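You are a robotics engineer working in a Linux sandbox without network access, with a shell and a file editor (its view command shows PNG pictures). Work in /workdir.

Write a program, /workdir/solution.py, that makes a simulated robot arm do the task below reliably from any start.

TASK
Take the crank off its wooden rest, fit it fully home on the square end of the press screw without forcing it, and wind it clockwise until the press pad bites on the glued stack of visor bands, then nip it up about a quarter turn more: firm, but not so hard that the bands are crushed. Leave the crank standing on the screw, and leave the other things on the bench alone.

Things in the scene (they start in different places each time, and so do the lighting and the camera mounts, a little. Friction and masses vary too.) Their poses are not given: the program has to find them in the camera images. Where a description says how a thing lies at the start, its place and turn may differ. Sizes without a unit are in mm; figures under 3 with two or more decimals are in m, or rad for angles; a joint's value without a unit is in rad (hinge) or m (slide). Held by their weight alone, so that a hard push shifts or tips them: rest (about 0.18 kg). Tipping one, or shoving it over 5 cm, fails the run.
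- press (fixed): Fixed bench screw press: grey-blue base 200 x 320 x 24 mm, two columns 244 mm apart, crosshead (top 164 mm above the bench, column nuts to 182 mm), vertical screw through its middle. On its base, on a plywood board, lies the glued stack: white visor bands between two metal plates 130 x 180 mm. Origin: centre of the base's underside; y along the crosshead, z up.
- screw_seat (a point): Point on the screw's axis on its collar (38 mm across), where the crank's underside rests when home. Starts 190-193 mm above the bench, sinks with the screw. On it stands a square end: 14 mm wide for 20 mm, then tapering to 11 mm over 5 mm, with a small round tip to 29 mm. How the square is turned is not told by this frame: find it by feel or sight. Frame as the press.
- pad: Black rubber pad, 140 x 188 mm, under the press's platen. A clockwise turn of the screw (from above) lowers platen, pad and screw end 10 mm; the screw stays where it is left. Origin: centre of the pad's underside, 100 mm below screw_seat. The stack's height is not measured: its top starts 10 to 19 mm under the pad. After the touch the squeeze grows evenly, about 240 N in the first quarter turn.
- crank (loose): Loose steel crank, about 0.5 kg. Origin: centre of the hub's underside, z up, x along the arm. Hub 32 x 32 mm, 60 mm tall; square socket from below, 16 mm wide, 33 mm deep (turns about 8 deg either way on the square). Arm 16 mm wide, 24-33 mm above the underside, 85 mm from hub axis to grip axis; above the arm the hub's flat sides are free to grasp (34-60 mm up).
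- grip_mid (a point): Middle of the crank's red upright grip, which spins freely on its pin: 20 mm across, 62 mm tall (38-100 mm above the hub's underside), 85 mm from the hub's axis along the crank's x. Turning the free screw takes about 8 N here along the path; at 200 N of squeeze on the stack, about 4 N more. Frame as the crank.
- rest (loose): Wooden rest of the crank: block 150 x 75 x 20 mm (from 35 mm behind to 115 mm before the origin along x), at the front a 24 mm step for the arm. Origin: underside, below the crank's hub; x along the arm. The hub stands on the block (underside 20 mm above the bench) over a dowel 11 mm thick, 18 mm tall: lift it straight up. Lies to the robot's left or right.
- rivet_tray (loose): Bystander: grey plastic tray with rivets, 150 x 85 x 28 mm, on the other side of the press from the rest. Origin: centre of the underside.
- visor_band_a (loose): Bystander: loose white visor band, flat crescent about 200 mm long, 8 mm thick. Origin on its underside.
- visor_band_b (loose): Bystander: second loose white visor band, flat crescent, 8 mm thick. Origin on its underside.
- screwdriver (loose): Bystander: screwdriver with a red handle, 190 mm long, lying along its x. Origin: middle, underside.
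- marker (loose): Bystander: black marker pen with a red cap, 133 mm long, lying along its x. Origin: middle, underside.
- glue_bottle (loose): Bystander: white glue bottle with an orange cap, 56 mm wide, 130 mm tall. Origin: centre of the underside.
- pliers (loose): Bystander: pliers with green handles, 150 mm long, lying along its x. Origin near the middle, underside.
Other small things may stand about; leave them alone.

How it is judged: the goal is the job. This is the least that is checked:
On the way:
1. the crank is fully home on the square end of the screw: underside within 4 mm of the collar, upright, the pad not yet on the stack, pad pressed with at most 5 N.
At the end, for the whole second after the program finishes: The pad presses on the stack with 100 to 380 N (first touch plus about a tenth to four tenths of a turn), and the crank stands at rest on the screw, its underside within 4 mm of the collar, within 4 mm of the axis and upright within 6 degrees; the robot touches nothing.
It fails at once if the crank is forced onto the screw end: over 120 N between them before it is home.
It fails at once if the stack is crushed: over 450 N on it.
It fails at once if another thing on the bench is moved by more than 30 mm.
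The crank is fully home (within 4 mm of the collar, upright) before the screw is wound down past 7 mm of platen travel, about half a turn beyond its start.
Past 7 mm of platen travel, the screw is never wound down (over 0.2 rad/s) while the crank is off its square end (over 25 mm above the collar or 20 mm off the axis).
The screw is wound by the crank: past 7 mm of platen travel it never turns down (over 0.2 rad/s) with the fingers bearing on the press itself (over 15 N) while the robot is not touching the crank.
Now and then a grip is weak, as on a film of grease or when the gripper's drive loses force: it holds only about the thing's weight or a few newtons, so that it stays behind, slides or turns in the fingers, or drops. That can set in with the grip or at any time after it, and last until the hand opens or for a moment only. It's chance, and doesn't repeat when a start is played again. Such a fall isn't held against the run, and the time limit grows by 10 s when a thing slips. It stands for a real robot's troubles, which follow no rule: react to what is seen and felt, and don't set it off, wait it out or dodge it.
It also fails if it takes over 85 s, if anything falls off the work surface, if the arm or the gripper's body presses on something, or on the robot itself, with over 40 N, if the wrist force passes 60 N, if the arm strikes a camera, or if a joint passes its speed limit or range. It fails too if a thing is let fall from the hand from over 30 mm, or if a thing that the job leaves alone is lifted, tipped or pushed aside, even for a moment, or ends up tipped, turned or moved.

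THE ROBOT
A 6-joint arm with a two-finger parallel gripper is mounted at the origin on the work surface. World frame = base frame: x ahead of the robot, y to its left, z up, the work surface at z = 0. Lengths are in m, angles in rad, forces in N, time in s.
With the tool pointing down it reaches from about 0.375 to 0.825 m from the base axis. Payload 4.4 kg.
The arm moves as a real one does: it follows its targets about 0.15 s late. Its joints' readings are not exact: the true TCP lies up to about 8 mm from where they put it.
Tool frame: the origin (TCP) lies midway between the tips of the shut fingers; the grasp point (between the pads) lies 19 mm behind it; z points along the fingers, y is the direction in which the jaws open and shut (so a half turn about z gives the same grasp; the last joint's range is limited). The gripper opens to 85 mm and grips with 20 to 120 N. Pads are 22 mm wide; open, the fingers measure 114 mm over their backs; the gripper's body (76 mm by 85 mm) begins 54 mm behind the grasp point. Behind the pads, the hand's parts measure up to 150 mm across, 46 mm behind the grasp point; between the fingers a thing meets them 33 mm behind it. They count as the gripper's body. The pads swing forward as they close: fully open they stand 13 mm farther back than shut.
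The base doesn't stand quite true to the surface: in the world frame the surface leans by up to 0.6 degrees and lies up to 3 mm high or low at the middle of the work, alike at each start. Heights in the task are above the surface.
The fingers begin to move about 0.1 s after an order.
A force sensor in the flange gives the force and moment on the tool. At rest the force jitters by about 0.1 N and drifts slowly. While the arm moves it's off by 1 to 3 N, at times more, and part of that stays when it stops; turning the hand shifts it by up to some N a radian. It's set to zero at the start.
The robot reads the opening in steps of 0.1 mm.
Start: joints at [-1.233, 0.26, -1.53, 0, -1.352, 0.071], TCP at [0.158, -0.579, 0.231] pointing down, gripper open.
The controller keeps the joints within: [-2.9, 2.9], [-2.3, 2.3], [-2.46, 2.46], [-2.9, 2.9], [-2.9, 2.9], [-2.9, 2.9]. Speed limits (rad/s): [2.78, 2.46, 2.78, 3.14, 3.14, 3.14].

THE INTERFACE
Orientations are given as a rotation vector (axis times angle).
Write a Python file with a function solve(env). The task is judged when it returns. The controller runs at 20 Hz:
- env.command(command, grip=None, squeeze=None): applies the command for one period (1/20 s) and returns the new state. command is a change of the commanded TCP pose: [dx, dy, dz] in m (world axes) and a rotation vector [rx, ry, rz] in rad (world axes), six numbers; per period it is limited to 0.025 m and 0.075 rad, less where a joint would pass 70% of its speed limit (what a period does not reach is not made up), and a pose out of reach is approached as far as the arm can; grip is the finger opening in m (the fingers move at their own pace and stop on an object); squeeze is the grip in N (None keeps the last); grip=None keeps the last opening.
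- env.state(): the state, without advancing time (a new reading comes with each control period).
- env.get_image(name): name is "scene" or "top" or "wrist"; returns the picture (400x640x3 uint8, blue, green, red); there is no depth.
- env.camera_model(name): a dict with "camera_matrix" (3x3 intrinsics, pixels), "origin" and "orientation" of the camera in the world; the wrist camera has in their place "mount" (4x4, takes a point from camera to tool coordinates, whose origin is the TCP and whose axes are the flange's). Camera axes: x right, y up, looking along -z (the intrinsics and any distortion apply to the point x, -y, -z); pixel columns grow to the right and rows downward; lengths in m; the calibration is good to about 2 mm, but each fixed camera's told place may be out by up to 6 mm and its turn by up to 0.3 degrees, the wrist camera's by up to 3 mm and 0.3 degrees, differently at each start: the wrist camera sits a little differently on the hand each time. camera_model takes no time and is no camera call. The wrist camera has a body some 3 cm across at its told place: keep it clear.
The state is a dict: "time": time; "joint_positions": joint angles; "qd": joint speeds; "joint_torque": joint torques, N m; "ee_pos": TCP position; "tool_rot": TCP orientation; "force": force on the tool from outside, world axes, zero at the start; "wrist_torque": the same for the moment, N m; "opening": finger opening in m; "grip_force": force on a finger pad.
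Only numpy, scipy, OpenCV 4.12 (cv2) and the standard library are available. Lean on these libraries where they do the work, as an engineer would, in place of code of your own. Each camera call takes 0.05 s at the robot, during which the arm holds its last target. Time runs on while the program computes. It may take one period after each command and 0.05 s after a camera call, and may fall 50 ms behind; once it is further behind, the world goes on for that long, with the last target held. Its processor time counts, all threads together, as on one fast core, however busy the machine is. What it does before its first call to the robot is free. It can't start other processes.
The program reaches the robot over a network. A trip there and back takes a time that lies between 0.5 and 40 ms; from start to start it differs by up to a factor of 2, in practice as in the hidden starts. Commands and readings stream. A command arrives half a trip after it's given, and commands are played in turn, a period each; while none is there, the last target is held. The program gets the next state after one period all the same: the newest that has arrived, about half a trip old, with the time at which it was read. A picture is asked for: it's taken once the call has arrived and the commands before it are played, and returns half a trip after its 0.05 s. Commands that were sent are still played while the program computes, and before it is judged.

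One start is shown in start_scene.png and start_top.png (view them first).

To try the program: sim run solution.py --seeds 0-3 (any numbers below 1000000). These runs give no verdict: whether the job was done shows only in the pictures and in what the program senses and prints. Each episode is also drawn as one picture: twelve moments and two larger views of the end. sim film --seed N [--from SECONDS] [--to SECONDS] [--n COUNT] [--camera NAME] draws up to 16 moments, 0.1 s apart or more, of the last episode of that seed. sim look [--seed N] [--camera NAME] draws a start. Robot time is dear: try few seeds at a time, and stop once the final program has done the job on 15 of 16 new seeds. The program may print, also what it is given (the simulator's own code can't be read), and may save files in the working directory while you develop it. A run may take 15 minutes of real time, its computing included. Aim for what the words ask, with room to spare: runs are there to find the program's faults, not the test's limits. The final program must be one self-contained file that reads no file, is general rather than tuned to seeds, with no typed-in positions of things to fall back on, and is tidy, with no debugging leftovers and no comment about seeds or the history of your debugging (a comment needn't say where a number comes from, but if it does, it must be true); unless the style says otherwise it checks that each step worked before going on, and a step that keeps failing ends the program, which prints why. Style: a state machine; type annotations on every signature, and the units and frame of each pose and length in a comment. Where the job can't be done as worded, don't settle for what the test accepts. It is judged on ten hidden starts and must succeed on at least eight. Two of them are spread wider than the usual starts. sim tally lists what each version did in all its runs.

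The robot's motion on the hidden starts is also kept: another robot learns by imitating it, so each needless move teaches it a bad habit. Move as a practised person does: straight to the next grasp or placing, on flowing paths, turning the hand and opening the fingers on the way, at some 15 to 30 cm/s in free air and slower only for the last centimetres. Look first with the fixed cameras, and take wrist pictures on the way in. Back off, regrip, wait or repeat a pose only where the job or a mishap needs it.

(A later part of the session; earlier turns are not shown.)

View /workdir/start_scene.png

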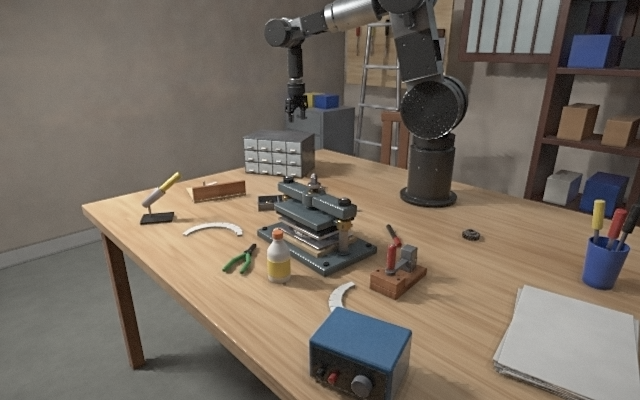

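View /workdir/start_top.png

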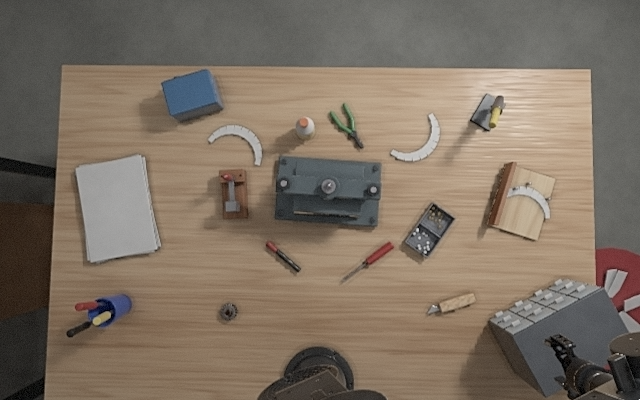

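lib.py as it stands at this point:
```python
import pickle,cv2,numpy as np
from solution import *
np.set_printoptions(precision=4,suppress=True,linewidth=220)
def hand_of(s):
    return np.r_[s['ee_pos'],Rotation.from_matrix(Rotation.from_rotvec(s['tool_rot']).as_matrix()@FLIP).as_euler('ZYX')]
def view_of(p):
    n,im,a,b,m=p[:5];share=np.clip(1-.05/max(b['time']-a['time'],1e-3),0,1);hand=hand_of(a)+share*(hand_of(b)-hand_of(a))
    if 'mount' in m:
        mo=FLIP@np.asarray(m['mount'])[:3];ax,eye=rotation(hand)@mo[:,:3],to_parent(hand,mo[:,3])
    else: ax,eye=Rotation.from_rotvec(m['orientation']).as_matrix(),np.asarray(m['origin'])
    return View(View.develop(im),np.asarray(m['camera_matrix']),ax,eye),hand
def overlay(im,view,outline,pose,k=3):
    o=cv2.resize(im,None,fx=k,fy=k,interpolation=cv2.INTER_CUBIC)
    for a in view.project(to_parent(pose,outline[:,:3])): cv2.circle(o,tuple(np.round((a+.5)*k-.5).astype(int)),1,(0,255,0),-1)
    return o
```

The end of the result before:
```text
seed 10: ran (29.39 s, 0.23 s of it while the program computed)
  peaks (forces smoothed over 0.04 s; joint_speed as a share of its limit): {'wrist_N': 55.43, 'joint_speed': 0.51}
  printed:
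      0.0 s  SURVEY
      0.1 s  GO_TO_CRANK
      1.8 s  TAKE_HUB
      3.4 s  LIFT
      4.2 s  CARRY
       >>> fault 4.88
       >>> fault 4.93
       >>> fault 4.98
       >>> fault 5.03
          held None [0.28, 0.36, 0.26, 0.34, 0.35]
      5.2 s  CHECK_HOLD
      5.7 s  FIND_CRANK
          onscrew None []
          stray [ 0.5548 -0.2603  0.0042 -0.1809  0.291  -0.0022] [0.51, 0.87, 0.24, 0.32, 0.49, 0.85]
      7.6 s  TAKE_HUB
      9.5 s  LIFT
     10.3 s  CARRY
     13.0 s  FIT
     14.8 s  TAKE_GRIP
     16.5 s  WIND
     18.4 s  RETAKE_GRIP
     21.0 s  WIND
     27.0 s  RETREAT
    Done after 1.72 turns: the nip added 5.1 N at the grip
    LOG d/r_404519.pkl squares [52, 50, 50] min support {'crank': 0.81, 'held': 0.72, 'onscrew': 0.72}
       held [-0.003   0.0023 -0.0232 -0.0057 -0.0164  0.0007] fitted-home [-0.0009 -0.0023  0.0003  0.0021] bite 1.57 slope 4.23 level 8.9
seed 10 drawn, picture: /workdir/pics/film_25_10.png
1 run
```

```bash
cd /workdir && cat show.py; python3 show.py d/r_404519.pkl 7 22
```

View /workdir/m.png

View /workdir/pics/film_25_10.png

```text
import pickle,glob,sys,numpy as np
from plot import plot
from solution import *
fn=sys.argv[1]; D=pickle.load(open(fn,'rb')); L=D['log']
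if len(sys.argv)>2: L=[l for l in L if float(sys.argv[2])<=l['time']<=float(sys.argv[3])]
g=lambda k:np.array([l[k] for l in L]);t=g('time');T=g('target');P=g('ee_pos')
lag=np.array([np.interp(t-.12,t,T[:,k]) for k in range(3)]).T
plot([('F',t,g('force')-g('zero')),('M',t,g('wrist_torque')),('z, target z',t,np.c_[P[:,2],T[:,2]]),('err mm',t,np.clip(1e3*(P-lag),-8,8)),('trim',t,1e3*g('trim')),('speed',t[1:],np.linalg.norm(np.diff(P,axis=0),axis=1)/np.diff(t)),('opening mm, grip force',t,np.c_[g('opening')*1e3,g('grip_force')])],'m.png',H=200)
```

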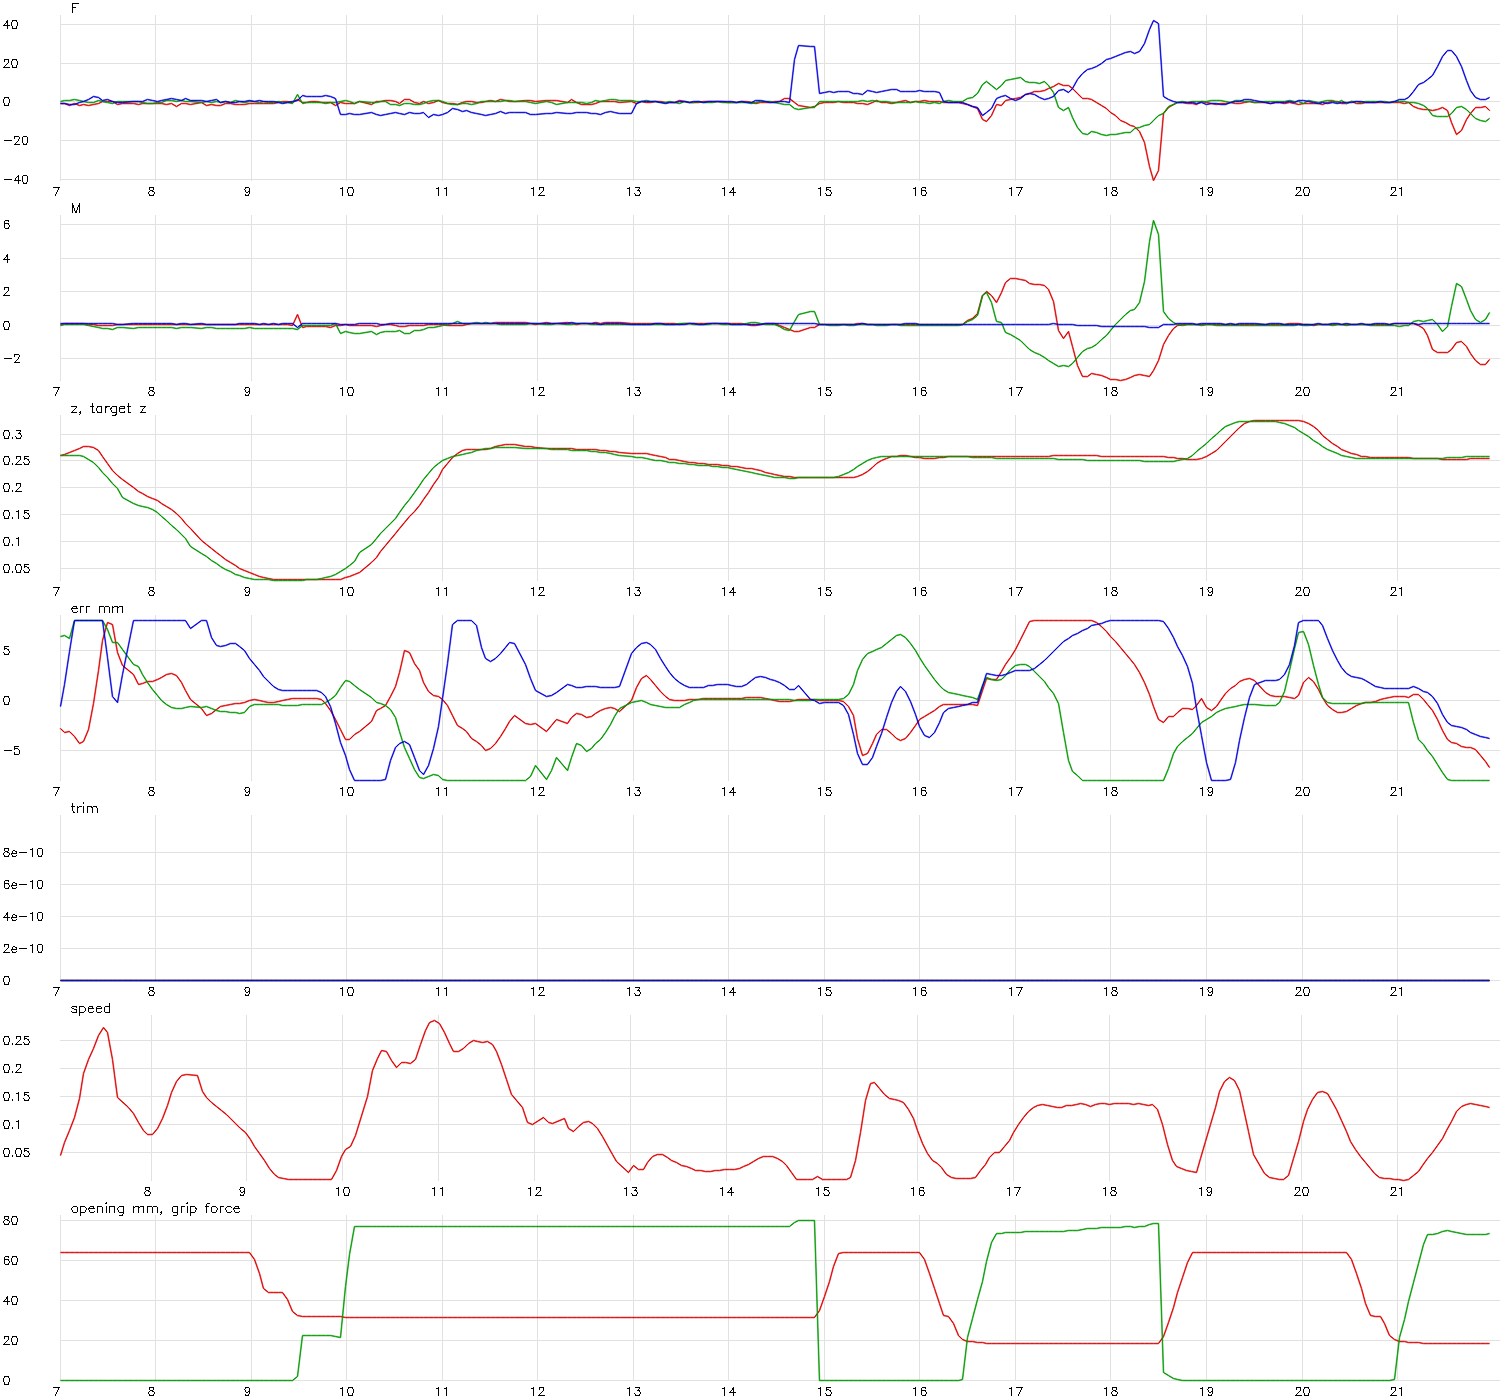

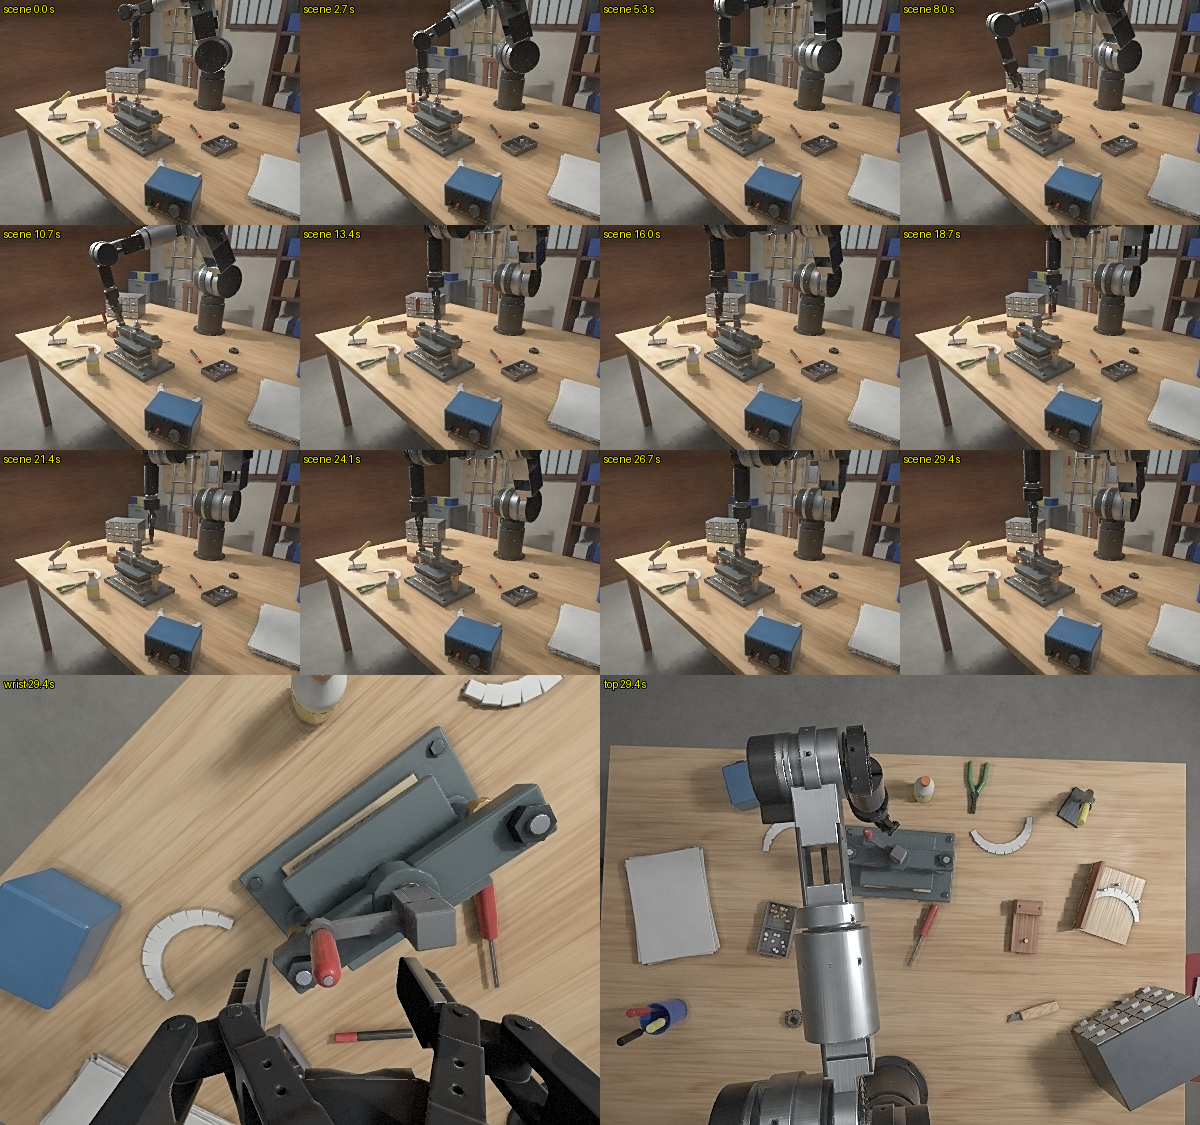

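```bash
cd /workdir && cat wshow.py; python3 wshow.py d/r_404519.pkl; python3 - <<'E'
from lib import *
D=pickle.load(open('d/r_404519.pkl','rb'));J=D['job'];c=J['fitted'];print(c)
for l in D['log']:
    if 16.3<l['time']<18.7 or 20.9<l['time']<22.5:
        o=l['ee_pos']-c[:3];a=np.arctan2(o[1],o[0]);ax=rotation(make_pose((0,0,0),a));ot=l['target'][:3]-c[:3]
        print(f"{l['time']:.2f} ang {a:.2f} r {1e3*np.hypot(*o[:2]):.1f} z {1e3*o[2]:.1f} | tr {1e3*np.hypot(*ot[:2]):.1f} tz {1e3*ot[2]:.1f} |",np.round((l['force']-l['zero'])@ax,1),np.round(l['wrist_torque']@ax,2),hand_of(l)[3:],round(l['opening']*1e3,1),round(l['grip_force']),l['qd'][:3])
E
```

View /workdir/m2.png

```text
import pickle,glob,sys,numpy as np
from plot import plot
pan=[]
for fn in sys.argv[1:]:
    D=pickle.load(open(fn,'rb')); L=D['log']; c=D['job']['centre']
    L=[l for l in L if l['opening']<.023 and l['grip_force']>5]
    g=lambda k:np.array([l[k] for l in L]);P=g('ee_pos')-c;F=g('force')-g('zero');M=g('wrist_torque');M=M-M[0]
    b=np.unwrap(np.arctan2(P[:,1],P[:,0]));th=(b[0]-b)/2/np.pi;r=np.c_[np.cos(b),np.sin(b)];tn=np.c_[-r[:,1],r[:,0]]
    pan.append((fn+' Fr Ft Fz',th,np.c_[(F[:,:2]*r).sum(1),(F[:,:2]*tn).sum(1),F[:,2]]))
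    if len(sys.argv)<4:
        pan.append(('Ft',th,(F[:,:2]*tn).sum(1)))
        pan.append(('Mr Mt Mz',th,np.c_[(M[:,:2]*r).sum(1),(M[:,:2]*tn).sum(1),M[:,2]]))
        T=g('target')[:,:3]-c
        pan.append(('radius, z, cmd r, cmd z',th,1e3*np.c_[np.hypot(*P[:,:2].T)-.085,P[:,2]+.01*th,np.hypot(*T[:,:2].T)-.085,T[:,2]+.01*th]))
plot(pan,'m2.png',H=260 if len(pan)<7 else 200)
[ 0.6586 -0.0015  0.1963 -0.696   0.      0.    ]
16.35 ang -0.69 r 84.3 z 61.3 | tr 85.0 tz 62.0 | [-0.1  0.  -0.4] [0.04 0.01 0.05] [-0.6955  0.0003 -0.0007] 28.4 0 [-0.0055 -0.0006  0.0027]
16.40 ang -0.69 r 84.3 z 61.3 | tr 85.0 tz 62.0 | [-0.5  0.3 -0.3] [0.04 0.01 0.06] [-0.6955  0.0004 -0.0008] 22.5 0 [-0.0032 -0.0002  0.0033]
16.45 ang -0.70 r 84.3 z 61.4 | tr 85.0 tz 62.0 | [-1.  -0.3 -0.1] [-0.02  0.04  0.05] [-0.6955  0.0004 -0.0008] 20.3 0 [-0.0034  0.002   0.0055]
16.50 ang -0.70 r 84.4 z 61.6 | tr 85.0 tz 62.0 | [-1.9  0.5 -1.4] [0.09 0.32 0.04] [-0.6955  0.0004 -0.0007] 19.4 21 [-0.0001 -0.0011  0.0076]
16.55 ang -0.70 r 84.4 z 61.7 | tr 85.4 tz 59.6 | [-3.3  0.5 -2.2] [0.1  0.5  0.04] [-0.6956  0.0004 -0.0008] 19.1 31 [-0.0012 -0.0007  0.0037]
16.60 ang -0.70 r 84.6 z 61.7 | tr 85.3 tz 59.5 | [-5.1  1.1 -2.9] [0.17 0.87 0.05] [-0.6951  0.0005 -0.0007] 18.9 40 [-0.0142 -0.0012  0.0001]
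16.65 ang -0.71 r 85.0 z 61.9 | tr 85.2 tz 59.5 | [-13.1   1.   -7.1] [0.2  2.46 0.04] [-0.6945  0.0005 -0.0006] 18.6 50 [-0.031  -0.0148 -0.006 ]
16.70 ang -0.72 r 85.4 z 62.2 | tr 84.8 tz 59.3 | [-14.6   1.3  -5.5] [0.23 2.77 0.02] [-0.6945  0.0005 -0.0006] 18.4 59 [-0.0353 -0.0373 -0.0493]
16.75 ang -0.75 r 85.3 z 62.0 | tr 84.7 tz 59.2 | [-10.6   1.5  -3.4] [0.38 2.16 0.04] [-0.6945  0.0015 -0.0014] 18.3 69 [-0.041  -0.0634 -0.1056]
16.80 ang -0.78 r 85.1 z 61.8 | tr 84.8 tz 59.0 | [-5.6  3.7  1.6] [0.78 1.1  0.04] [-0.6946  0.0023 -0.0021] 18.1 73 [-0.05   -0.0964 -0.1455]
16.85 ang -0.80 r 85.2 z 61.7 | tr 85.1 tz 59.0 | [-7.6  4.7  3. ] [1.25 1.48 0.04] [-0.6946  0.0016 -0.0015] 18.1 74 [-0.0565 -0.1253 -0.1818]
16.90 ang -0.84 r 85.2 z 61.7 | tr 85.2 tz 59.0 | [-7.7  7.7  3.4] [2.03 1.59 0.04] [-0.6944  0.001  -0.0009] 18.1 74 [-0.0635 -0.1562 -0.2106]
16.95 ang -0.88 r 85.2 z 61.8 | tr 85.3 tz 58.9 | [-8.2  8.3  1.8] [2.19 1.8  0.05] [-0.6941  0.0004 -0.0004] 18.1 74 [-0.0714 -0.1839 -0.2525]
17.00 ang -0.93 r 85.2 z 61.9 | tr 85.4 tz 58.8 | [-8.6  8.7  1. ] [2.25 1.78 0.04] [-0.6939  0.     -0.0001] 18.1 74 [-0.0827 -0.2138 -0.296 ]
17.05 ang -0.99 r 85.2 z 61.9 | tr 85.5 tz 58.7 | [-9.4  8.9  1.6] [2.3  1.77 0.03] [-0.6939 -0.0004  0.0002] 18.1 74 [-0.0904 -0.2491 -0.3473]
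17.10 ang -1.06 r 85.3 z 61.8 | tr 85.6 tz 58.6 | [-7.5  8.7  3.6] [2.35 1.7  0.05] [-0.694  -0.0007  0.0004] 18.1 74 [-0.0936 -0.2868 -0.3977]
17.15 ang -1.13 r 85.3 z 61.7 | tr 85.8 tz 58.5 | [-7.5  8.2  4.2] [2.39 1.61 0.04] [-0.6944 -0.001   0.0005] 18.1 74 [-0.0897 -0.3202 -0.4356]
17.20 ang -1.20 r 85.4 z 61.8 | tr 86.0 tz 58.3 | [-7.5  8.6  3.8] [2.4  1.65 0.04] [-0.6948 -0.0012  0.0007] 18.1 74 [-0.0793 -0.3482 -0.4639]
17.25 ang -1.28 r 85.4 z 62.0 | tr 86.1 tz 58.2 | [-7.8  8.   2.3] [2.39 1.8  0.05] [-0.6951 -0.0016  0.001 ] 18.1 74 [-0.067  -0.3631 -0.4799]
17.30 ang -1.36 r 85.4 z 62.3 | tr 86.1 tz 58.0 | [-8.9  7.9  1.2] [2.39 1.91 0.06] [-0.6954 -0.002   0.0013] 18.1 74 [-0.052  -0.3728 -0.488 ]
17.35 ang -1.44 r 85.4 z 62.6 | tr 85.1 tz 57.7 | [-7.7  8.   1.7] [2.36 1.84 0.06] [-0.6957 -0.0025  0.0017] 18.1 74 [-0.0351 -0.3796 -0.4828]
17.40 ang -1.52 r 85.3 z 62.9 | tr 82.2 tz 57.4 | [-4.3  8.4  2.9] [2.37 1.3  0.08] [-0.6961 -0.0032  0.0021] 18.1 74 [-0.0185 -0.3774 -0.4858]
17.45 ang -1.59 r 85.0 z 63.1 | tr 81.2 tz 57.1 | [2.7 9.3 5.9] [ 2.46 -0.27  0.05] [-0.6963 -0.0041  0.0025] 18.1 75 [ 0.001  -0.3775 -0.4787]
17.50 ang -1.67 r 85.1 z 63.3 | tr 81.7 tz 56.8 | [3.5 8.9 6.4] [ 2.51 -0.53  0.03] [-0.6963 -0.0048  0.0029] 18.1 75 [-0.0008 -0.3723 -0.4742]
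17.55 ang -1.75 r 85.3 z 63.4 | tr 82.2 tz 56.5 | [1.1 8.9 4.6] [2.49 0.05 0.04] [-0.6983 -0.0052  0.0033] 18.1 75 [ 0.0181 -0.3701 -0.4692]
17.60 ang -1.83 r 85.4 z 63.3 | tr 82.5 tz 56.1 | [6.  8.9 7.1] [ 2.54 -0.66  0.02] [-0.7001 -0.0054  0.0033] 18.1 75 [ 0.0393 -0.3641 -0.4614]
17.65 ang -1.91 r 85.5 z 63.2 | tr 83.3 tz 55.7 | [10.8  8.3 11.5] [ 2.62 -1.62  0.  ] [-0.7012 -0.0055  0.0032] 18.1 75 [ 0.0594 -0.3583 -0.45  ]
17.70 ang -1.99 r 85.7 z 63.1 | tr 84.1 tz 55.5 | [14.1  8.4 14.9] [ 2.68 -2.16 -0.03] [-0.702  -0.0054  0.0031] 18.1 75 [ 0.0726 -0.3494 -0.4323]
17.75 ang -2.07 r 85.9 z 63.1 | tr 84.8 tz 55.2 | [14.   9.3 16.6] [ 2.7  -2.02 -0.04] [-0.7025 -0.0054  0.0029] 18.1 76 [ 0.0877 -0.3401 -0.4158]
17.80 ang -2.14 r 86.2 z 63.0 | tr 85.5 tz 55.0 | [12.1  9.6 17. ] [ 2.69 -1.69 -0.03] [-0.7027 -0.0059  0.0028] 18.1 76 [ 0.1065 -0.3295 -0.4015]
17.85 ang -2.22 r 86.5 z 62.9 | tr 86.0 tz 54.8 | [12.6  9.4 18.3] [ 2.71 -1.65 -0.05] [-0.703  -0.0059  0.0026] 18.1 76 [ 0.1236 -0.3149 -0.3803]
17.90 ang -2.30 r 86.8 z 62.8 | tr 86.7 tz 54.6 | [13.5  9.8 19.9] [ 2.7  -1.67 -0.06] [-0.7031 -0.0058  0.0024] 18.1 76 [ 0.1395 -0.2982 -0.3558]
17.95 ang -2.38 r 87.1 z 62.7 | tr 87.3 tz 54.5 | [14.2 10.2 21.7] [ 2.7  -1.74 -0.07] [-0.7032 -0.0057  0.0022] 18.1 76 [ 0.1571 -0.2779 -0.3291]
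18.00 ang -2.46 r 87.3 z 62.7 | tr 87.9 tz 54.3 | [14.6  9.7 22.6] [ 2.7  -1.81 -0.08] [-0.7033 -0.0057  0.002 ] 18.1 77 [ 0.173  -0.2545 -0.2976]
18.05 ang -2.54 r 87.6 z 62.6 | tr 88.5 tz 54.2 | [15.3 10.  23.5] [ 2.69 -1.86 -0.08] [-0.7033 -0.0054  0.0018] 18.1 77 [ 0.1865 -0.2307 -0.2719]
18.10 ang -2.61 r 87.8 z 62.6 | tr 89.0 tz 54.1 | [16.5  9.4 24.7] [ 2.69 -1.92 -0.1 ] [-0.7032 -0.0052  0.0015] 18.1 77 [ 0.1998 -0.2068 -0.2433]
18.15 ang -2.69 r 88.1 z 62.5 | tr 89.5 tz 54.0 | [16.4  9.9 25.3] [ 2.65 -1.95 -0.09] [-0.7032 -0.0048  0.0013] 18.1 77 [ 0.2098 -0.1794 -0.2081]
18.20 ang -2.77 r 88.3 z 62.4 | tr 89.7 tz 53.8 | [16.8 10.6 26.1] [ 2.63 -1.94 -0.09] [-0.703  -0.0045  0.0011] 18.1 77 [ 0.2211 -0.1521 -0.176 ]
18.25 ang -2.85 r 88.4 z 62.2 | tr 89.3 tz 53.7 | [16.1  9.3 25. ] [ 2.6  -1.76 -0.08] [-0.7028 -0.0044  0.0012] 18.1 76 [ 0.2287 -0.1187 -0.137 ]
18.30 ang -2.93 r 88.5 z 62.1 | tr 88.5 tz 53.6 | [17.4  9.5 26.1] [ 2.61 -1.95 -0.08] [-0.7026 -0.0039  0.0008] 18.1 77 [ 0.234  -0.0789 -0.0966]
18.35 ang -3.00 r 88.5 z 62.1 | tr 88.2 tz 53.5 | [22.5  9.3 30. ] [ 2.63 -2.98 -0.09] [-0.7024 -0.0035  0.0004] 18.1 77 [ 0.2373 -0.0387 -0.0437]
18.40 ang -3.08 r 88.2 z 62.1 | tr 88.5 tz 53.5 | [33.8  9.5 37.3] [ 2.77 -5.2  -0.16] [-0.7022 -0.0032  0.0002] 18.1 78 [ 0.2362 -0.0001  0.0036]
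18.45 ang 3.13 r 88.0 z 62.1 | tr 88.5 tz 53.5 | [40.1 10.1 42.3] [ 2.79 -6.24 -0.16] [-0.7021 -0.0031  0.0002] 18.1 78 [ 0.2352 -0.0014 -0.0005]
18.50 ang 3.06 r 88.3 z 62.0 | tr 88.5 tz 53.5 | [34.9  9.7 40.4] [ 2.58 -5.24 -0.13] [-0.7008 -0.0029  0.0002] 18.1 78 [ 0.2029  0.0079 -0.0015]
18.55 ang 3.00 r 88.7 z 61.3 | tr 88.5 tz 53.5 | [4.9 6.5 3. ] [ 1.25 -0.66  0.03] [-0.6985 -0.0028  0.0003] 21.8 4 [ 0.1341  0.0194 -0.0057]
18.60 ang 2.97 r 88.7 z 60.6 | tr 88.5 tz 53.5 | [2.3 2.8 1.5] [ 0.69 -0.29  0.04] [-0.6972 -0.0032  0.0007] 29.0 2 [0.0747 0.0316 0.0009]
18.65 ang 2.95 r 88.9 z 59.7 | tr 88.5 tz 53.5 | [1.3 1.4 0.4] [ 0.25 -0.08  0.06] [-0.6971 -0.0025  0.0001] 36.4 1 [0.0317 0.0291 0.0003]
20.92 ang -3.12 r 84.7 z 59.3 | tr 85.0 tz 58.1 | [ 0.5  0.1 -0.3] [-0.05  0.    0.06] [-0.6962 -0.0014  0.0007] 22.5 0 [-0.0019 -0.0014 -0.0007]
20.97 ang -3.12 r 84.7 z 59.3 | tr 85.0 tz 58.1 | [ 0.3 -0.3  0.4] [-0.1   0.02  0.07] [-0.6962 -0.0015  0.0008] 20.3 0 [0.0017 0.0005 0.0031]
21.02 ang -3.12 r 84.7 z 59.3 | tr 85.0 tz 58.1 | [ 0.  -0.2  1.2] [-0.1   0.11  0.07] [-0.6962 -0.0015  0.0008] 19.4 21 [-0.0003 -0.0001  0.0001]
21.07 ang -3.12 r 84.7 z 59.3 | tr 85.7 tz 57.3 | [ 0.8 -0.3  1.5] [-0.09  0.03  0.06] [-0.6962 -0.0015  0.0008] 19.2 30 [-0.0019  0.0001 -0.0004]
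21.12 ang -3.12 r 84.7 z 59.3 | tr 85.6 tz 57.4 | [0.5 0.  2.2] [-0.11  0.03  0.06] [-0.6962 -0.0015  0.0008] 19.0 40 [ 0.0007 -0.0027 -0.005 ]
21.17 ang -3.12 r 84.9 z 59.0 | tr 85.3 tz 57.4 | [2.2 0.3 5.5] [-0.07 -0.19  0.06] [-0.6962 -0.0013  0.0006] 18.8 49 [ 0.0024 -0.0008 -0.0197]
21.22 ang -3.12 r 85.1 z 58.5 | tr 85.0 tz 57.5 | [3.6 0.9 8.8] [ 0.02 -0.27  0.06] [-0.6981 -0.001   0.0003] 18.6 58 [ 0.0295  0.0011 -0.0184]
21.27 ang -3.14 r 85.3 z 58.2 | tr 84.7 tz 57.7 | [ 4.   1.6 10. ] [ 0.2  -0.22  0.07] [-0.6988 -0.0007 -0.0001] 18.4 68 [ 0.0547 -0.0005 -0.0012]
21.32 ang 3.12 r 85.3 z 58.2 | tr 84.5 tz 57.9 | [ 3.7  3.4 11.5] [ 0.64 -0.26  0.06] [-0.6994 -0.0007 -0.0001] 18.4 73 [ 0.0771  0.0042 -0.0005]
21.37 ang 3.10 r 85.4 z 58.0 | tr 84.4 tz 58.2 | [ 3.9  7.1 13.7] [ 1.45 -0.25  0.07] [-0.6997 -0.0005 -0.0004] 18.4 73 [0.0975 0.0117 0.0005]
21.42 ang 3.06 r 85.7 z 57.5 | tr 84.5 tz 58.5 | [ 3.4  7.8 18.4] [1.63 0.09 0.08] [-0.7     0.0001 -0.001 ] 18.4 73 [0.1147 0.0241 0.0024]
21.47 ang 3.02 r 86.2 z 56.7 | tr 84.7 tz 58.8 | [ 1.7  8.  23.6] [1.58 0.6  0.08] [-0.7003  0.0011 -0.002 ] 18.4 74 [0.1385 0.0416 0.0124]
21.52 ang 2.97 r 86.4 z 56.1 | tr 84.9 tz 59.3 | [ 2.9  8.  26.7] [1.59 0.38 0.09] [-0.7005  0.0017 -0.0027] 18.4 75 [0.1589 0.0582 0.053 ]
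21.57 ang 2.91 r 86.2 z 56.1 | tr 85.3 tz 59.9 | [ 8.7  8.  26.5] [ 1.68 -0.76  0.08] [-0.7005  0.0014 -0.0024] 18.4 75 [0.1813 0.0813 0.101 ]
21.62 ang 2.84 r 85.6 z 56.5 | tr 85.9 tz 60.5 | [15.4  7.7 23.4] [ 1.75 -2.05  0.06] [-0.7002  0.0006 -0.0015] 18.4 74 [0.1934 0.1122 0.1416]
21.67 ang 2.76 r 85.3 z 56.9 | tr 86.7 tz 60.9 | [12.9  7.7 18.1] [ 1.79 -1.76  0.07] [-0.6997 -0.0001 -0.0007] 18.4 73 [0.1992 0.1421 0.1777]
21.72 ang 2.68 r 85.2 z 57.3 | tr 87.1 tz 61.2 | [ 6.2  7.6 11. ] [ 1.85 -0.81  0.06] [-0.6991 -0.0004 -0.0003] 18.4 73 [0.1945 0.1709 0.2093]
21.77 ang 2.60 r 85.1 z 57.5 | tr 87.1 tz 61.4 | [1.9 8.3 5.7] [1.87 0.14 0.08] [-0.6987 -0.0008  0.    ] 18.4 73 [0.1837 0.2008 0.2359]
21.82 ang 2.52 r 85.1 z 57.6 | tr 87.2 tz 61.4 | [-2.6  8.6  2.1] [1.9  0.96 0.08] [-0.6984 -0.001   0.0002] 18.3 73 [0.1656 0.2283 0.2701]
21.87 ang 2.44 r 85.1 z 57.7 | tr 87.3 tz 61.4 | [-4.   8.9  1.2] [1.92 1.39 0.07] [-0.6982 -0.0009  0.    ] 18.3 73 [0.145  0.2572 0.2999]
21.92 ang 2.36 r 85.1 z 57.6 | tr 87.4 tz 61.3 | [-5.3  9.   1.4] [1.94 1.41 0.07] [-0.6981 -0.0005 -0.0004] 18.3 73 [0.1232 0.2804 0.3317]
21.97 ang 2.29 r 84.9 z 57.5 | tr 87.4 tz 61.3 | [-3.4  8.8  2.4] [1.93 1.08 0.08] [-0.6981  0.     -0.001 ] 18.3 73 [0.1063 0.3037 0.3597]
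22.02 ang 2.21 r 84.8 z 57.4 | tr 87.7 tz 61.2 | [-1.2  8.6  3.6] [1.91 0.62 0.08] [-0.698   0.0006 -0.0016] 18.3 74 [0.0906 0.3235 0.3827]
22.07 ang 2.13 r 84.7 z 57.3 | tr 87.9 tz 61.2 | [1.3 9.1 6. ] [1.91 0.2  0.06] [-0.6978  0.0011 -0.0021] 18.3 74 [0.0776 0.3386 0.4042]
22.12 ang 2.05 r 84.6 z 57.1 | tr 87.9 tz 61.2 | [2.1 8.6 7.8] [ 1.91 -0.02  0.06] [-0.6975  0.0013 -0.0024] 18.3 74 [0.0589 0.3475 0.4227]
22.17 ang 1.97 r 84.6 z 57.0 | tr 86.4 tz 61.2 | [2.1 7.8 8. ] [ 1.89 -0.09  0.06] [-0.6972  0.0015 -0.0026] 18.3 74 [0.0434 0.3577 0.4382]
22.22 ang 1.89 r 84.5 z 56.9 | tr 83.5 tz 61.2 | [5.7 8.7 9.2] [ 1.89 -0.59  0.05] [-0.6967  0.0016 -0.0026] 18.3 74 [0.0179 0.361  0.4518]
22.27 ang 1.81 r 84.1 z 56.9 | tr 82.9 tz 61.3 | [12.5  8.4 13.9] [ 1.87 -2.16  0.02] [-0.6965  0.0018 -0.0026] 18.3 74 [0.0014 0.3658 0.4639]
22.32 ang 1.73 r 84.1 z 57.0 | tr 83.3 tz 61.4 | [10.9  8.3 11.6] [ 1.89 -1.74  0.02] [-0.6965  0.0016 -0.0025] 18.3 74 [-0.0023  0.3695  0.4757]
22.37 ang 1.64 r 84.3 z 57.0 | tr 83.5 tz 61.4 | [3.3 8.7 7.2] [ 1.91 -0.22  0.05] [-0.695   0.0015 -0.0024] 18.3 74 [-0.0189  0.3745  0.4775]
22.42 ang 1.56 r 84.4 z 56.9 | tr 83.3 tz 61.4 | [3.8 8.5 6.7] [ 1.9  -0.35  0.06] [-0.6936  0.0017 -0.0027] 18.3 74 [-0.0437  0.3762  0.4833]
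22.47 ang 1.48 r 84.3 z 56.8 | tr 83.5 tz 61.4 | [6.6 8.6 8.5] [ 1.9  -0.99  0.04] [-0.693   0.0018 -0.0026] 18.3 74 [-0.0582  0.3744  0.4845]
```

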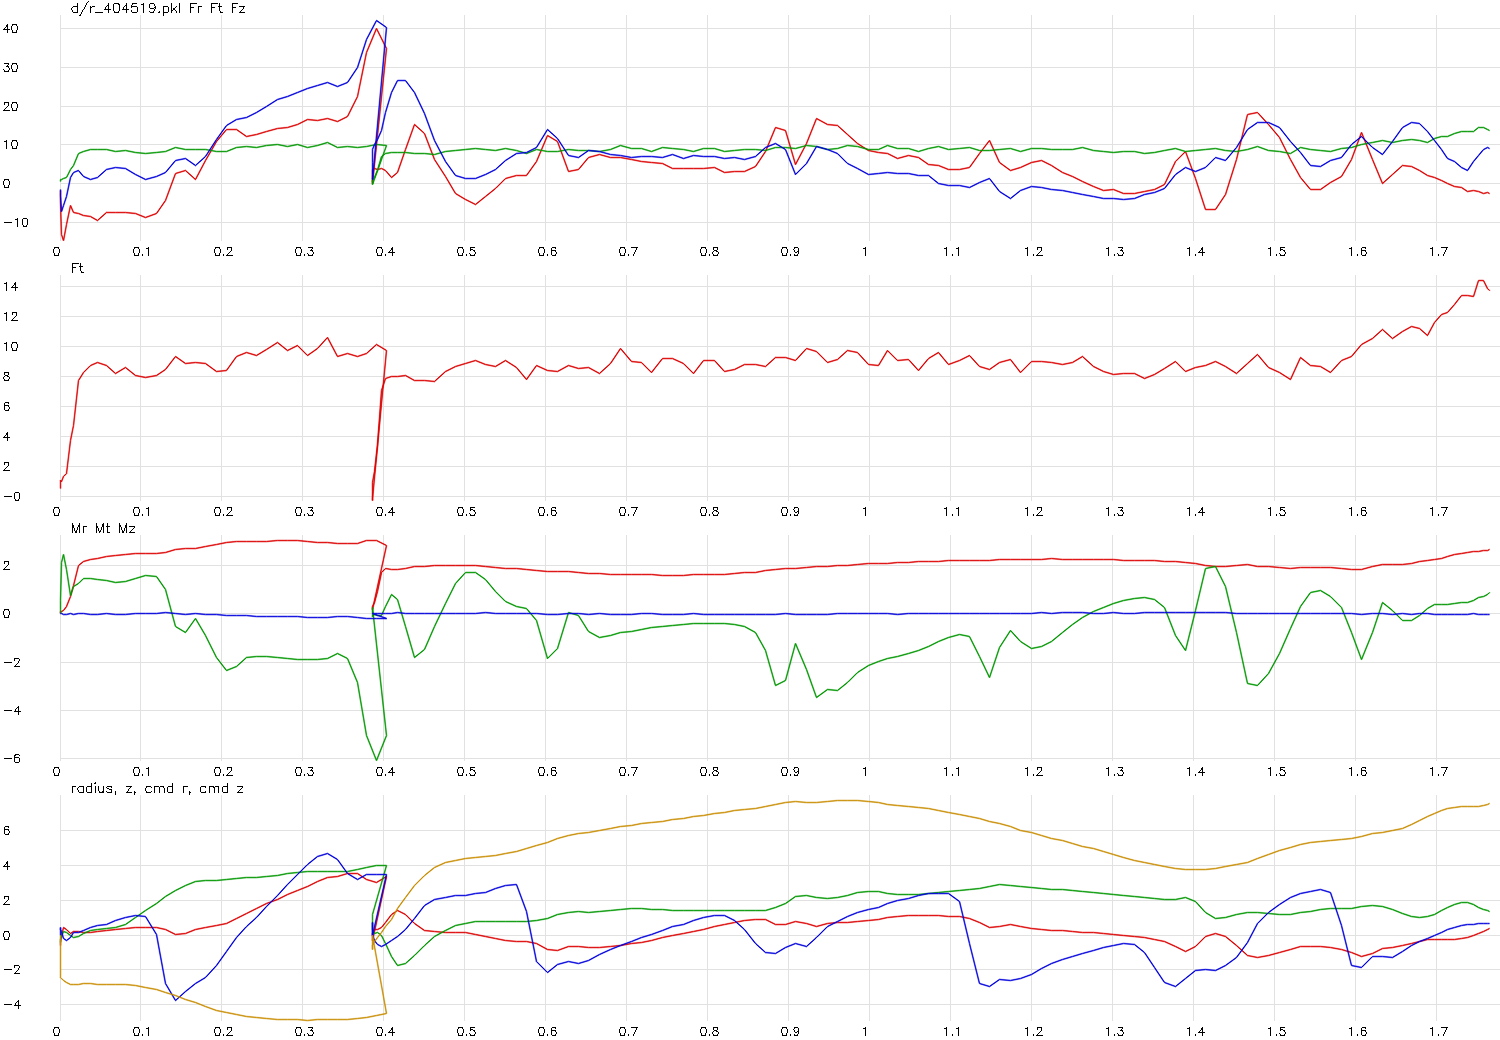

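```bash
cd /workdir && cat asim.py; ls *.py; python3 wshow.py d/r_8523249.pkl d/r_8673207.pkl d/r_8674707.pkl d/r_8678756.pkl d/r_9196174.pkl d/r_9185586.pkl d/r_9199317.pkl d/r_9880488.pkl
```

View /workdir/m2.png

```text
import numpy as np
L1,L2,L3,Z0,LAT=.3758,.514,.3655,.3453,-.0428
def fk(q): # q (...,4): j1 j2 j3 j5
    a1=q[...,1];a2=a1-q[...,2];a3=a2-q[...,3]
    r=L1*np.sin(a1)+L2*np.sin(a2)+L3*np.sin(a3);z=Z0+L1*np.cos(a1)+L2*np.cos(a2)+L3*np.cos(a3)
    c,s=np.cos(q[...,0]),np.sin(q[...,0]);return np.stack([r*c-LAT*s,r*s+LAT*c,z],-1)
def ik(p):
    r=np.sqrt(p[...,0]**2+p[...,1]**2-LAT**2);q1=np.arctan2(p[...,1],p[...,0])-np.arctan2(LAT,r);h=p[...,2]+L3-Z0;d=np.hypot(r,h);b=np.arctan2(r,h)
    a1=b-np.arccos((L1**2+d**2-L2**2)/(2*L1*d));a2=b+np.arccos((L2**2+d**2-L1**2)/(2*L2*d))
    return np.stack([q1,a1,a1-a2,a2-np.pi],-1)
def jac(q): return np.stack([(fk(q+1e-6*e)-fk(q))/1e-6 for e in np.eye(4)],-1)
KP=np.array([5900,7900,4600,1300.]);KD=np.array([490,660,330,60.]);FR=np.array([21,35,27,6.3]);IN=np.array([21,60,19,1.])
class Sim:
    def __init__(s,c,a0,rng,K=14e3):
        N=len(c);s.c=c+rng.normal(0,.0007,(N,3))*[1,1,0];s.a0=a0
        s.p0=s.c+.085*np.c_[np.cos(a0),np.sin(a0),0*a0];s.q=ik(s.p0);s.v=0*s.q;s.fr=FR*rng.uniform(.85,1.15,(N,4))
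        last=np.sign(ik(s.p0)-ik(s.c));s.I=s.fr*last*rng.uniform(0,1,(N,4));s.h=[s.q.copy()]*4;s.th=0*a0;s.K=K;s.rng=rng;s.F=0*c
    def step(s,p):
        s.h=s.h[1:]+[ik(p)];dt=.0025;J=jac(s.q)
        for k in range(20):
            u=(k+.5)/20; u2=u+.0
            ref=(.5*(s.h[-3]*(1-u)+s.h[-2]*u)+.5*(s.h[-2]*(1-u)+s.h[-1]*u))*.8+.2*(s.h[-4]*(1-u)+s.h[-3]*u)
            o=fk(s.q)-s.c;b=np.arctan2(o[:,1],o[:,0]);s.th+=(s.a0-b-s.th+np.pi)%(2*np.pi)-np.pi
            er=np.hypot(o[:,0],o[:,1])-.085;ez=o[:,2]+.01*s.th/2/np.pi
            e=er+.45*ez;f=-s.K*(e-np.clip(e,-2e-4,2e-4));ft=9*np.clip(s.th/.2,0,1)
            s.F=np.c_[f*np.cos(b)-ft*np.sin(b),f*np.sin(b)+ft*np.cos(b),.5*f-2e3*ez]
            tau=KP*(ref-s.q)+s.I+np.einsum('nij,ni->nj',J,s.F)
            m=IN*s.v+dt*tau;s.v=np.sign(m)*np.maximum(abs(m)-dt*s.fr,0)/(IN+dt*KD);s.q=s.q+dt*s.v
        s.ez=ez
        return fk(s.q),s.F+s.rng.normal(0,.5,s.F.shape)
def run(P,N=60,seed=0,K=14e3,trace=False):
    rng=np.random.default_rng(seed);c=np.c_[rng.uniform(.48,.7,N),rng.uniform(-.1,.1,N),np.full(N,.258)];a0=rng.uniform(-.9,.9,N)
    S=Sim(c,a0,rng,K);c=c.copy();lead=0;rate=0;give=S.p0-c-.085*np.c_[np.cos(a0),np.sin(a0),0*a0];th=0*a0;out=[];first=None
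    while lead<10:
        rate=min(P['w'],rate+P.get('acc',.15));lead+=rate*.05
        pt=lambda a:c+.085*np.c_[np.cos(a0-a),np.sin(a0-a),0*a0]
        p=pt(lead);a=lead+P['adv'];x=pt(a);out_=x*[1,1,0]/np.hypot(x[:,0],x[:,1])[:,None];az=np.c_[-out_[:,1],out_[:,0],0*a0];d=np.c_[np.sin(a0-a),-np.cos(a0-a),0*a0]
        ff=P['br']*np.tanh((d*out_).sum(1)/P['sr'])[:,None]*out_+(P['ba']*np.hypot(x[:,0],x[:,1])*np.tanh((d*az).sum(1)/P['sa']))[:,None]*az
        ff[:,2]=P['bz']*np.tanh((d*out_).sum(1)/P['sr'])
        if first is None:
            rad=np.c_[np.cos(a0),np.sin(a0),0*a0];first=P['f0']*(P['br']*np.sign((rad*out_).sum(1))[:,None]*out_+(P['ba']*.6*np.sign((rad*az).sum(1)))[:,None]*az);first[:,2]=P['z0'];prop=0
        pos,F=S.step(p+give+ff-first+prop-np.c_[0*th,0*th,.01*th/2/np.pi])
        o=pos-c;b=np.arctan2(o[:,1],o[:,0]);th+=(a0-b-th+np.pi)%(2*np.pi)-np.pi;r=np.c_[np.cos(b),np.sin(b),0*b]
        fr=(F*r).sum(1);er=.085-(o*r).sum(1);ez=-.01*th/2/np.pi-o[:,2]
        give=give+r*(P['kp']*er+P['kf']*fr)[:,None];give[:,2]+=P['kpz']*ez+P['kfz']*F[:,2]
        prop=r*(P['c']*fr)[:,None]
        out.append(np.c_[np.linalg.norm(S.F,axis=1),fr,S.ez*1e3,th])
    out=np.array(out)
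    return out if trace else (out[...,0].max(0).mean(),out[...,0].max(),out[...,1].std(),abs(out[...,2]).max(0).mean())
if __name__=='__main__':
    np.set_printoptions(precision=1,suppress=True)
    B=dict(w=1.5,adv=0,br=0,ba=0,bz=0,sr=.12,sa=.12,f0=0,z0=0,kp=0,kf=4e-5,kpz=0,kfz=4e-5,c=0)
    print('run1',np.array(run(B)))
    B.update(br=.0025,ba=.005,adv=.12,f0=1,kp=.12,kpz=.12,kf=2.5e-5,kfz=2.5e-5);print('run2',np.array(run(B)))
    steps=dict(adv=.04,br=.0005,ba=.0007,bz=.0005,sr=.04,sa=.04,f0=.3,z0=.001,kp=.03,kf=6e-6,kpz=.03,kfz=6e-6,c=1e-5)
    def J(P):
        r=np.array(run(P));return r[0]+.2*r[1]+r[2]+2*r[3],r
    best,r=J(B)
    for it in range(5):
        for k,st in steps.items():
            for sg in (1,-1):
                P=dict(B);P[k]+=sg*st
                if P[k]<0 and k in('kp','kf','kpz','kfz') or k in('sr','sa') and P[k]<.03: continue
                j,rr=J(P)
                if j<best: best,B,r=j,P,rr;break
        print(r,{k:float('%.3g'%v) for k,v in B.items()},flush=True)
    for w in(1.2,1.8): print(w,np.array(run(dict(B,w=w))))
    print(np.array(run(B,K=25e3)))
asim.py
cal.py
chk.py
dev.py
h.py
harness.py
kin.py
knee.py
lib.py
mkhook.py
old1.py
old2.py
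plot.py
probe0.py
probe1.py
pshow.py
show.py
solution.py
st.py
t.py
t2.py
ttop.py
v0.py
v1.py
wshow.py
```

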